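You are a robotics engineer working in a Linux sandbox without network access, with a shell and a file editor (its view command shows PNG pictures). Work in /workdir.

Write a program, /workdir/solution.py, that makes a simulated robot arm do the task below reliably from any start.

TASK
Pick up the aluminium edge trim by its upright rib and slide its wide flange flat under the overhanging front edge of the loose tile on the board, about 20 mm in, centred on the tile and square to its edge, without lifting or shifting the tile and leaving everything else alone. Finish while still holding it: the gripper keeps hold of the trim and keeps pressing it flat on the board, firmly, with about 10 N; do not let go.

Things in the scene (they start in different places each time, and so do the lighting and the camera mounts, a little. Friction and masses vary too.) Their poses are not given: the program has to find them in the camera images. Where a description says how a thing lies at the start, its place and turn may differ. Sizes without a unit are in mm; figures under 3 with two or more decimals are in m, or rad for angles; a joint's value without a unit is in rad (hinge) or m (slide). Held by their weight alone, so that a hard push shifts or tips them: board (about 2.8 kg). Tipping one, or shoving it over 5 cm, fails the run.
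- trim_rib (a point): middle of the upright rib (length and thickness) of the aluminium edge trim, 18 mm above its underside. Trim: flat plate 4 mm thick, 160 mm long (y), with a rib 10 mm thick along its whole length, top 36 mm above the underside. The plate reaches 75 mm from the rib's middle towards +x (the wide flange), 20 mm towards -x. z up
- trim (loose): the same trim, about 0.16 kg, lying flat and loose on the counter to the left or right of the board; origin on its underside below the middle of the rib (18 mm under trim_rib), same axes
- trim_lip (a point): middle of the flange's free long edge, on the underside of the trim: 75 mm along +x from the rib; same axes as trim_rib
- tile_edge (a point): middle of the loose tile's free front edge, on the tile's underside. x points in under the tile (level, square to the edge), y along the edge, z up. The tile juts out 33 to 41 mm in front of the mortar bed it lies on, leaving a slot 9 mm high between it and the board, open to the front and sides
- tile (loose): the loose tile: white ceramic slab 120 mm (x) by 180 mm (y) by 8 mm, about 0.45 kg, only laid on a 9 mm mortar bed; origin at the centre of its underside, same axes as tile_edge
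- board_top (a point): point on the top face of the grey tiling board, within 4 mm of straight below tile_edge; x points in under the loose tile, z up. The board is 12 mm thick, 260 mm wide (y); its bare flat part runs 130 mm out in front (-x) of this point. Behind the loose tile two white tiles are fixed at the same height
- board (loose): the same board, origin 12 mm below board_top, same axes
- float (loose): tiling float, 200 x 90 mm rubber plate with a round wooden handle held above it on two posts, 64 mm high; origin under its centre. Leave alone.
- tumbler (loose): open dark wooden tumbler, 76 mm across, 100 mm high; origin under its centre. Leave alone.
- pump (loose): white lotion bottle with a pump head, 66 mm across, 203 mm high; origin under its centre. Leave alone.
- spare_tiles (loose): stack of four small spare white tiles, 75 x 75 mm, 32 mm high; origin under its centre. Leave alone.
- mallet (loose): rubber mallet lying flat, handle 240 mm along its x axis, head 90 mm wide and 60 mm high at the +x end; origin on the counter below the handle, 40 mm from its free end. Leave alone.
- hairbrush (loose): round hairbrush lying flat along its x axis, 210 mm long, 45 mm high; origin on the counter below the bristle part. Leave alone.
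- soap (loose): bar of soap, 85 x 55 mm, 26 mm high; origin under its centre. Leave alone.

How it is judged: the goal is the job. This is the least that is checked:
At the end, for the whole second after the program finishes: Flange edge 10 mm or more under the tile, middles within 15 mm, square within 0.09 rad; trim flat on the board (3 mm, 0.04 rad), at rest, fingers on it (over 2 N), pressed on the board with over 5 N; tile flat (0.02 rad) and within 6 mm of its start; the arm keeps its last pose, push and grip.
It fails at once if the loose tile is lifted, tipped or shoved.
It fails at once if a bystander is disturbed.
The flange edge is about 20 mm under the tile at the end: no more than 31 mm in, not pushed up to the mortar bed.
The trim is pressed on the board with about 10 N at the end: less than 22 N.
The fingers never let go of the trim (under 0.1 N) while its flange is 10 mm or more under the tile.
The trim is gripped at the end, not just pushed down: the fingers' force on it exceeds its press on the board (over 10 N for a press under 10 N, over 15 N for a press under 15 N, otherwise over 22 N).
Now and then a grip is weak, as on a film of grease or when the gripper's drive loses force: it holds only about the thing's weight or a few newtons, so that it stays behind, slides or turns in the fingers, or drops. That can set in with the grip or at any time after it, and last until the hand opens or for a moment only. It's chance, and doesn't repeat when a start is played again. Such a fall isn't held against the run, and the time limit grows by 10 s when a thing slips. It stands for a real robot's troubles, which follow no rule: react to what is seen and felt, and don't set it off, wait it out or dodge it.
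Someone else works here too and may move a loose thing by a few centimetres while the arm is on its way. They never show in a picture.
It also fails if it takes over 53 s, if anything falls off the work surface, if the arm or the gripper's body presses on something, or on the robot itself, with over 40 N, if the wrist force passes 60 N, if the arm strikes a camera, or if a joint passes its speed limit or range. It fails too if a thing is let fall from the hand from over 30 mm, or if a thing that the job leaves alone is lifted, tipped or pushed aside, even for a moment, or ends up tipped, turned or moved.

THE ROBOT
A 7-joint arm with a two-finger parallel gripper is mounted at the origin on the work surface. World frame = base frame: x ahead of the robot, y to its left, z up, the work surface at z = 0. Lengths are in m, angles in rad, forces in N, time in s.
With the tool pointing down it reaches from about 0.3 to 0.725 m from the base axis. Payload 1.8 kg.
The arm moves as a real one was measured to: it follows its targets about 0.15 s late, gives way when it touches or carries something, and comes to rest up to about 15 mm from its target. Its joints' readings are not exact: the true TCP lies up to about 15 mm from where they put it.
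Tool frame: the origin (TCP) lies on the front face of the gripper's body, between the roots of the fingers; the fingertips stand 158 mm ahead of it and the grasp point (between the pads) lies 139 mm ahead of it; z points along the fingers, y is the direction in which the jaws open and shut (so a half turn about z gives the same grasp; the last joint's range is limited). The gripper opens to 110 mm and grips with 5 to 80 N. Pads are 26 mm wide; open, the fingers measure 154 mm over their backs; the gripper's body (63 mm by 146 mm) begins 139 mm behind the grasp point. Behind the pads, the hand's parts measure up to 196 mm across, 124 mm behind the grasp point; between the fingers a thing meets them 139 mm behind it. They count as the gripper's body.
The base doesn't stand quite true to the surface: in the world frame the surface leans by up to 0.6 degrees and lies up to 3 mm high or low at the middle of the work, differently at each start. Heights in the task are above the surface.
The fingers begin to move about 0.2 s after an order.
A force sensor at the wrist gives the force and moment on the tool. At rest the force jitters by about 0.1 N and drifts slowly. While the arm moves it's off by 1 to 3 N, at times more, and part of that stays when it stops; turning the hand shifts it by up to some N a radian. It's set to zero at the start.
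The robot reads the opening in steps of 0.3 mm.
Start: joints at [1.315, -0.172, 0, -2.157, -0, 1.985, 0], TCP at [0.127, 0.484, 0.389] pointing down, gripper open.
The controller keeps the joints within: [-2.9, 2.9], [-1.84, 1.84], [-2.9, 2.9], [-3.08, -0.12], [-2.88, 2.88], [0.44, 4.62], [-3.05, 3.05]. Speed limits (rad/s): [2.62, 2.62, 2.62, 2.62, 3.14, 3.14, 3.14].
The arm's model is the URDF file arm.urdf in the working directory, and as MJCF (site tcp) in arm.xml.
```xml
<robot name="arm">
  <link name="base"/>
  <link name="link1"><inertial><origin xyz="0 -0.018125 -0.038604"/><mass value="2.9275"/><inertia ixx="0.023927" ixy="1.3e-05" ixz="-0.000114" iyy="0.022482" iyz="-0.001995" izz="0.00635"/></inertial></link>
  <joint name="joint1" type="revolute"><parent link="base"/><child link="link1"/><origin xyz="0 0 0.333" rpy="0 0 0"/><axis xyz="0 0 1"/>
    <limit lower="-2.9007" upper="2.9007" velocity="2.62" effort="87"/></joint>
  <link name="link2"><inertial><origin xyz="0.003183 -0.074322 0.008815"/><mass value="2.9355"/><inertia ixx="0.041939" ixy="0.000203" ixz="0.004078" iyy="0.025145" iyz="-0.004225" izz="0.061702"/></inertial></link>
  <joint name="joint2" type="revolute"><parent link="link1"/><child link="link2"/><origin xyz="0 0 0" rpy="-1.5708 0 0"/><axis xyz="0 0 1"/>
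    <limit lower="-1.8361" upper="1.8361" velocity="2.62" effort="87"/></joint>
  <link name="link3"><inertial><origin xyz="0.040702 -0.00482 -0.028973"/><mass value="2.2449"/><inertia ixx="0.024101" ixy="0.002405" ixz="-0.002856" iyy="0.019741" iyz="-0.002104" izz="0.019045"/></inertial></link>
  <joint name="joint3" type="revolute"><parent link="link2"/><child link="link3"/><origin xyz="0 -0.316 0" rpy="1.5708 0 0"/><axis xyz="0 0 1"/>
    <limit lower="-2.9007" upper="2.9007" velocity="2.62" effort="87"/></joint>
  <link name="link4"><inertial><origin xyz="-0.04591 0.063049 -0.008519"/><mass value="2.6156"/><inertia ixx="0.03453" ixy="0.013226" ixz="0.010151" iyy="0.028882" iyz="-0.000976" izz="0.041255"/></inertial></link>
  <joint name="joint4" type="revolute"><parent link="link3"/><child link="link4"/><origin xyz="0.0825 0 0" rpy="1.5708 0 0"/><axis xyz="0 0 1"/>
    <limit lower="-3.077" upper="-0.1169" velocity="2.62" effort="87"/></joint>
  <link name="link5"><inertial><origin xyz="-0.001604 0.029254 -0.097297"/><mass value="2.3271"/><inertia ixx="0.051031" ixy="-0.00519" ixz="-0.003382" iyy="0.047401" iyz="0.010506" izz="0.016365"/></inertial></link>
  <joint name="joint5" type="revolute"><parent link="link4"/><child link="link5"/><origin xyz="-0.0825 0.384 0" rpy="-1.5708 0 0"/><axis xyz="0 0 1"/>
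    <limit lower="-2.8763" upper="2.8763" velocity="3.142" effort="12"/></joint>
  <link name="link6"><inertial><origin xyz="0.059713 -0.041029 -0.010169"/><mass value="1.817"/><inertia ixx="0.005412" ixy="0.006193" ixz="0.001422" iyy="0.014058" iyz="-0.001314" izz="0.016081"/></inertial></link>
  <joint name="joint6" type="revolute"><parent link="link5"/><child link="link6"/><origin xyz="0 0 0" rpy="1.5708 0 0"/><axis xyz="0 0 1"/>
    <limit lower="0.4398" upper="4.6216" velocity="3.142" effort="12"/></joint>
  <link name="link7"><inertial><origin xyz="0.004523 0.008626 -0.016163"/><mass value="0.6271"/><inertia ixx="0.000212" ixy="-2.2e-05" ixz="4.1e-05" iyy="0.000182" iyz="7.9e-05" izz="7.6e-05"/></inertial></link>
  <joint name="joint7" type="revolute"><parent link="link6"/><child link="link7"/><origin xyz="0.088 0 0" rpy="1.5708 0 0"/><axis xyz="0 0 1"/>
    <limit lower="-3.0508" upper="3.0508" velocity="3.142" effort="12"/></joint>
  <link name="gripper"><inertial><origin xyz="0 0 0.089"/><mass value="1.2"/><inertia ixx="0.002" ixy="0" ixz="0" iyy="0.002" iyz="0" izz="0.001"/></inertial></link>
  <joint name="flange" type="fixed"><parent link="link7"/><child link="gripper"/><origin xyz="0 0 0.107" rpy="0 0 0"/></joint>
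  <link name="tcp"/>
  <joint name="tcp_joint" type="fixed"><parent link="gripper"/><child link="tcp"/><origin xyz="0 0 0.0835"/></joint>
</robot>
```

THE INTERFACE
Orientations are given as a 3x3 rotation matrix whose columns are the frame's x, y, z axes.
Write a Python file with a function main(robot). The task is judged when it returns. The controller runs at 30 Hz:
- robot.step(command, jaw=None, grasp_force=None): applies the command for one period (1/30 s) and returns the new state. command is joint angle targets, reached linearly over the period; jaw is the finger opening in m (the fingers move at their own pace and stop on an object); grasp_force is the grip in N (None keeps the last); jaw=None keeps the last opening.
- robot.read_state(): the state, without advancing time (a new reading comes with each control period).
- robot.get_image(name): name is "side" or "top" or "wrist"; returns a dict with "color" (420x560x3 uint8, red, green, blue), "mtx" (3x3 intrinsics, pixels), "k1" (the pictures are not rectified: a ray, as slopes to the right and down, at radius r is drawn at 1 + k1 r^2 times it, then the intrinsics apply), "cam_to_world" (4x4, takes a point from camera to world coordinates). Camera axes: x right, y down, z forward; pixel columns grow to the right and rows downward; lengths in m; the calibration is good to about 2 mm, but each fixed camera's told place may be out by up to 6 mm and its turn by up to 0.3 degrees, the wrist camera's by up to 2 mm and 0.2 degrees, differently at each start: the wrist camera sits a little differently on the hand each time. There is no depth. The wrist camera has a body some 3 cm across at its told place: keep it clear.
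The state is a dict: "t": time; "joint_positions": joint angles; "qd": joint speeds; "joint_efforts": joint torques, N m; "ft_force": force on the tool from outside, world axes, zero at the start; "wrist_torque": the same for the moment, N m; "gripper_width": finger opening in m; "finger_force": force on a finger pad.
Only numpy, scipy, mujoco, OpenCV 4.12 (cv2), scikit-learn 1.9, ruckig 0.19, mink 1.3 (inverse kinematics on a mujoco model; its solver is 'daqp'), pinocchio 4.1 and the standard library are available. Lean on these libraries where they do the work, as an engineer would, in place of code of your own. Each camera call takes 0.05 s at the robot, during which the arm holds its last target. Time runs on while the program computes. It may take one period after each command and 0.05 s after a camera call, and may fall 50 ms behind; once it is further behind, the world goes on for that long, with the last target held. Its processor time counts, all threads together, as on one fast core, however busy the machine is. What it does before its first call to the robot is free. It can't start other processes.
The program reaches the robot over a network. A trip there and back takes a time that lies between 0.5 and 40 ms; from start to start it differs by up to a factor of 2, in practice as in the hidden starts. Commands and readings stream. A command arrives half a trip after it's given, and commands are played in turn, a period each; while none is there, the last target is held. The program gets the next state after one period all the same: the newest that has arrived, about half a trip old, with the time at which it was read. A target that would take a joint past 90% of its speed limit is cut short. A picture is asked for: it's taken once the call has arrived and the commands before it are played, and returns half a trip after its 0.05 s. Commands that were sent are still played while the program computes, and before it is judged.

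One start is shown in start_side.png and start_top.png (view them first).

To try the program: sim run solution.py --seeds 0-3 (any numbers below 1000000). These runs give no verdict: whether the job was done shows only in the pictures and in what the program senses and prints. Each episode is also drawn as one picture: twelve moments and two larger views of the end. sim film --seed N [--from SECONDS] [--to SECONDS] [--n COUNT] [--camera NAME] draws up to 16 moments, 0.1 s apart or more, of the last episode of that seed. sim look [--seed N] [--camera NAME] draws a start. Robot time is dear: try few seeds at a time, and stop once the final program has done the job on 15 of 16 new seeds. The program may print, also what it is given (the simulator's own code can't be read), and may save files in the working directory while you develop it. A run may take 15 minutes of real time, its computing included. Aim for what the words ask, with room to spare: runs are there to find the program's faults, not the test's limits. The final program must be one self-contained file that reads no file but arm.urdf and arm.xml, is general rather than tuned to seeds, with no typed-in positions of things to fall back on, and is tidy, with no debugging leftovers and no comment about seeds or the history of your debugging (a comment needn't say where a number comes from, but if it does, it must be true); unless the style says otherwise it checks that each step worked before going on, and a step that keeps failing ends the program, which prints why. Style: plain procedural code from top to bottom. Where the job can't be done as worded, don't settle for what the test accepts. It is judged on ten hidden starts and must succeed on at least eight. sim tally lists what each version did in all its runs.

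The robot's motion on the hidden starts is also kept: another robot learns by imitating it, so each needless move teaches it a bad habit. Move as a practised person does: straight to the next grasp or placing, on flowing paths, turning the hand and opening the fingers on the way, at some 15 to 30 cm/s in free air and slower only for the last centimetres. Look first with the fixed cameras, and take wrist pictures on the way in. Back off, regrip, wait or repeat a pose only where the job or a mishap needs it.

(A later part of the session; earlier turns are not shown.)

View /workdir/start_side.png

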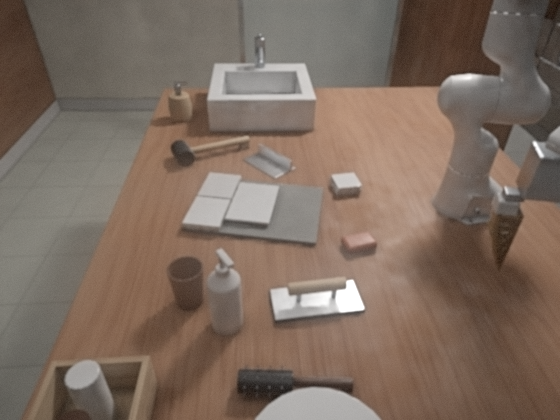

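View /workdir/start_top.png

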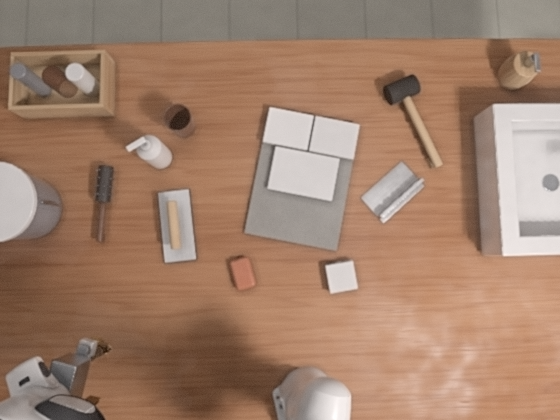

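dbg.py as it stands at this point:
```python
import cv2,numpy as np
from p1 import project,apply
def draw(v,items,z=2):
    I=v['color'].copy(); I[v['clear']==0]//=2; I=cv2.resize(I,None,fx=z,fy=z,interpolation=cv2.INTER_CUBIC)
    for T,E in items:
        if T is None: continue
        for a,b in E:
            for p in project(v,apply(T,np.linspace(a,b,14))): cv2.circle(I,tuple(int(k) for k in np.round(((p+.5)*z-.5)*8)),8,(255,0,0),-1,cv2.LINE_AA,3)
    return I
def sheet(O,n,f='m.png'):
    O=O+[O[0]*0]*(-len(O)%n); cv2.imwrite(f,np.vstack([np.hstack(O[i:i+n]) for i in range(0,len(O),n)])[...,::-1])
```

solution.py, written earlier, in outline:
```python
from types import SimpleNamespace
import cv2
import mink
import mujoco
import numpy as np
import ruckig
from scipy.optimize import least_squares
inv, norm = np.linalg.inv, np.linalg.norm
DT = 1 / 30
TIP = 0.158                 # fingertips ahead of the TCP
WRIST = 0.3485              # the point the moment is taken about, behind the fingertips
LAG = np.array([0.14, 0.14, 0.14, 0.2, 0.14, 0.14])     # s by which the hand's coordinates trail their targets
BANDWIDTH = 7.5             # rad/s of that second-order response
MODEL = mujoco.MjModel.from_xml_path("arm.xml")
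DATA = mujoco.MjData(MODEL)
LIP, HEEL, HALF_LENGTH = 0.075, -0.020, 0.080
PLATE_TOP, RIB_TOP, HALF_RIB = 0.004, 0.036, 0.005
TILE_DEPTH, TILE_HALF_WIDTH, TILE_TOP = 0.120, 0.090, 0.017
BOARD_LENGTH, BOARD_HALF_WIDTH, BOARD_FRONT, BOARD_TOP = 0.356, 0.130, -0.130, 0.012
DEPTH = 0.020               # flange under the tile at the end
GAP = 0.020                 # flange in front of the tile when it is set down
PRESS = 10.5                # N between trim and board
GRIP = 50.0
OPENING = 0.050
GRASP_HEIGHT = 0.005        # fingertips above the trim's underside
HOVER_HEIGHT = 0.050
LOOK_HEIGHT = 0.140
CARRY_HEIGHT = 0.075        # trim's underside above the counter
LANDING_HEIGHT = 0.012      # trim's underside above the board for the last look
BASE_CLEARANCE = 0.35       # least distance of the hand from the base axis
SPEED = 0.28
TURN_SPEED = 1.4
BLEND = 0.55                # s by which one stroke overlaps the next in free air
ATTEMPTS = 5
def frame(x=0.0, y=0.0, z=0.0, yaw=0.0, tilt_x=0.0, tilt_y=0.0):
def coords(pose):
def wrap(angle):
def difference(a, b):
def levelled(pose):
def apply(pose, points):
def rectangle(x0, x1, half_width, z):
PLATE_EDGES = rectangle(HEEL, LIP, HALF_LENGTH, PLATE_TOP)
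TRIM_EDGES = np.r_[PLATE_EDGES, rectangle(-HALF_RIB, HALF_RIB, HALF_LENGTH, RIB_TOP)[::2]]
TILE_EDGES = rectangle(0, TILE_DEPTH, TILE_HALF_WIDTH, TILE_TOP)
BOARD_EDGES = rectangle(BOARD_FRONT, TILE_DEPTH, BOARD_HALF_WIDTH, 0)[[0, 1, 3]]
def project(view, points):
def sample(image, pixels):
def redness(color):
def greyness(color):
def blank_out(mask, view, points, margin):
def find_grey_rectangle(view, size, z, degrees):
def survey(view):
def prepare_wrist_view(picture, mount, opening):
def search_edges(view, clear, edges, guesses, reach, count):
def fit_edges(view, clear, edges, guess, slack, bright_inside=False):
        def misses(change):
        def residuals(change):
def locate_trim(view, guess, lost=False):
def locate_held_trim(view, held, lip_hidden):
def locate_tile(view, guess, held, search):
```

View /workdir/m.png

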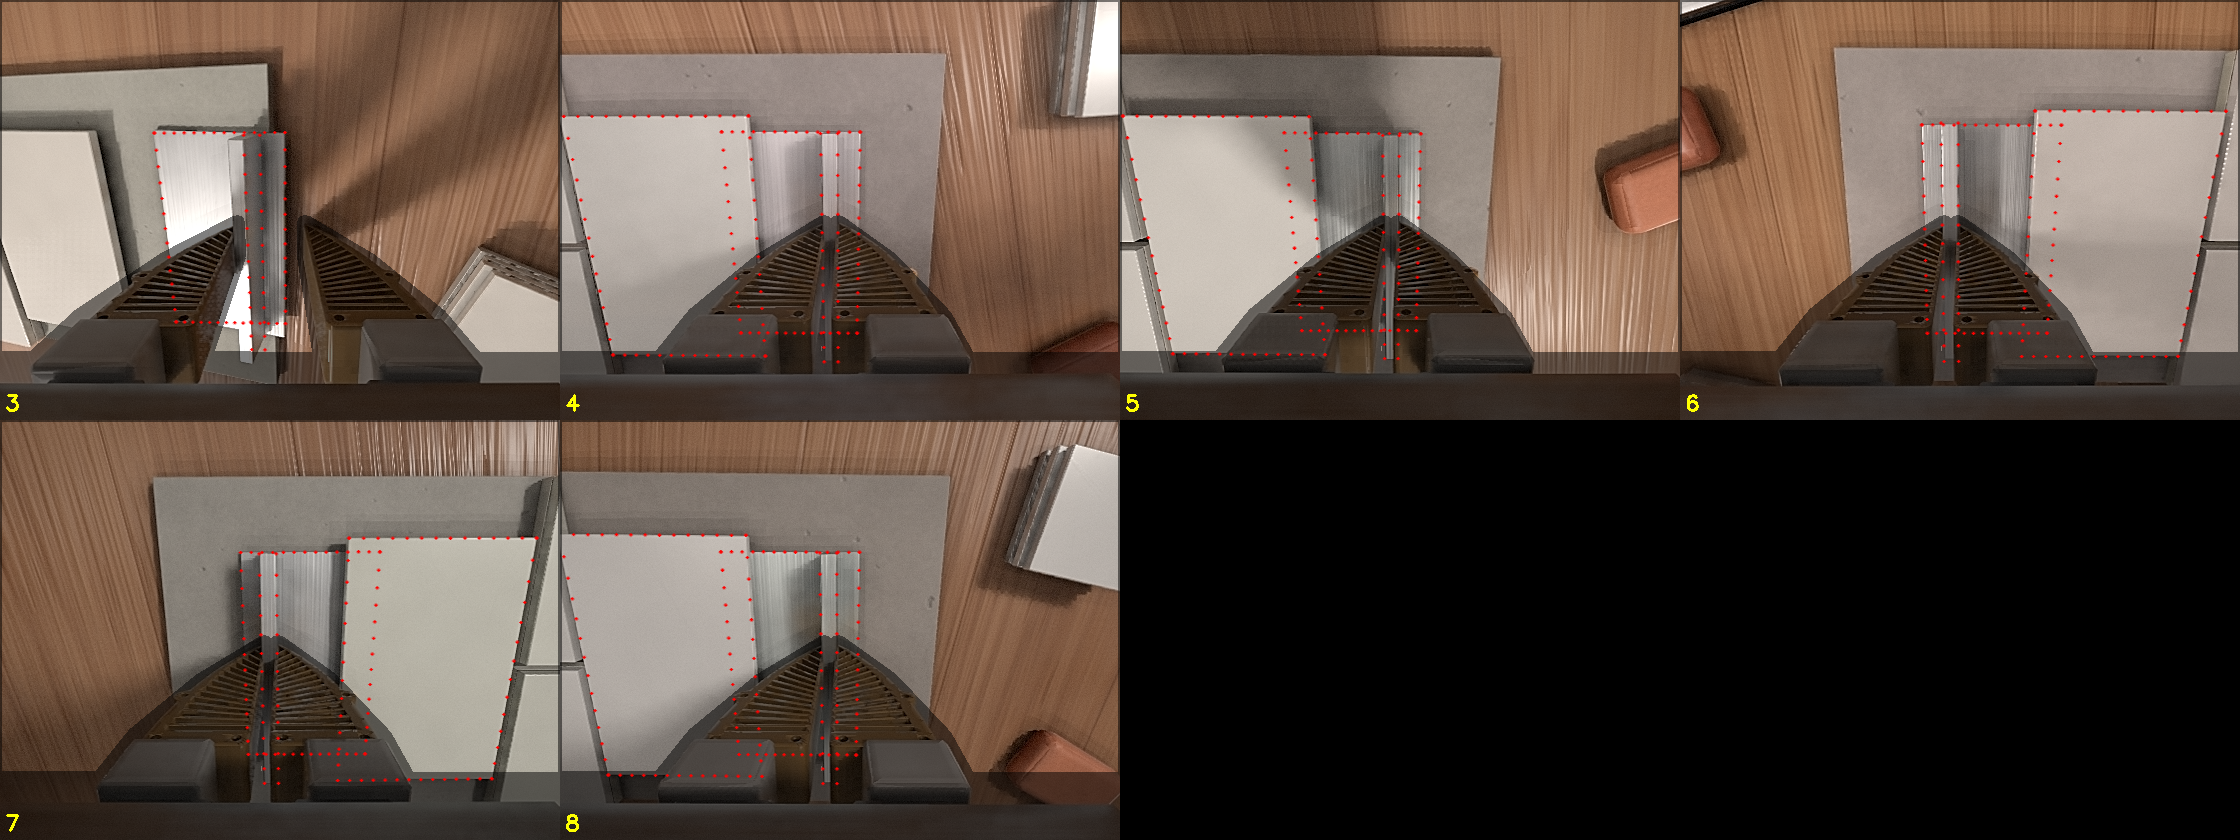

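```bash
cd /workdir; mkdir -p keep; cp data/s[345].pkl keep/; cat > t7.py <<'E'
from solution import *
from dbg import draw,sheet
import pickle
O=[]
for s,ts in((3,(14.57,17.82,18.54,20.24,21.46)),(4,(14.14,17.29)),(5,(32.0,35.05))):
    for n,w,t,v,a,k,r,S in pickle.load(open(f'keep/s{s}.pkl','rb'))[1]:
        if min(abs(t-x) for x in ts)<.01: O.append(draw(v,[(r,TRIM_EDGES)])[100:760,200:900])
sheet(O,3)
E
python t7.py
```

View /workdir/m.png

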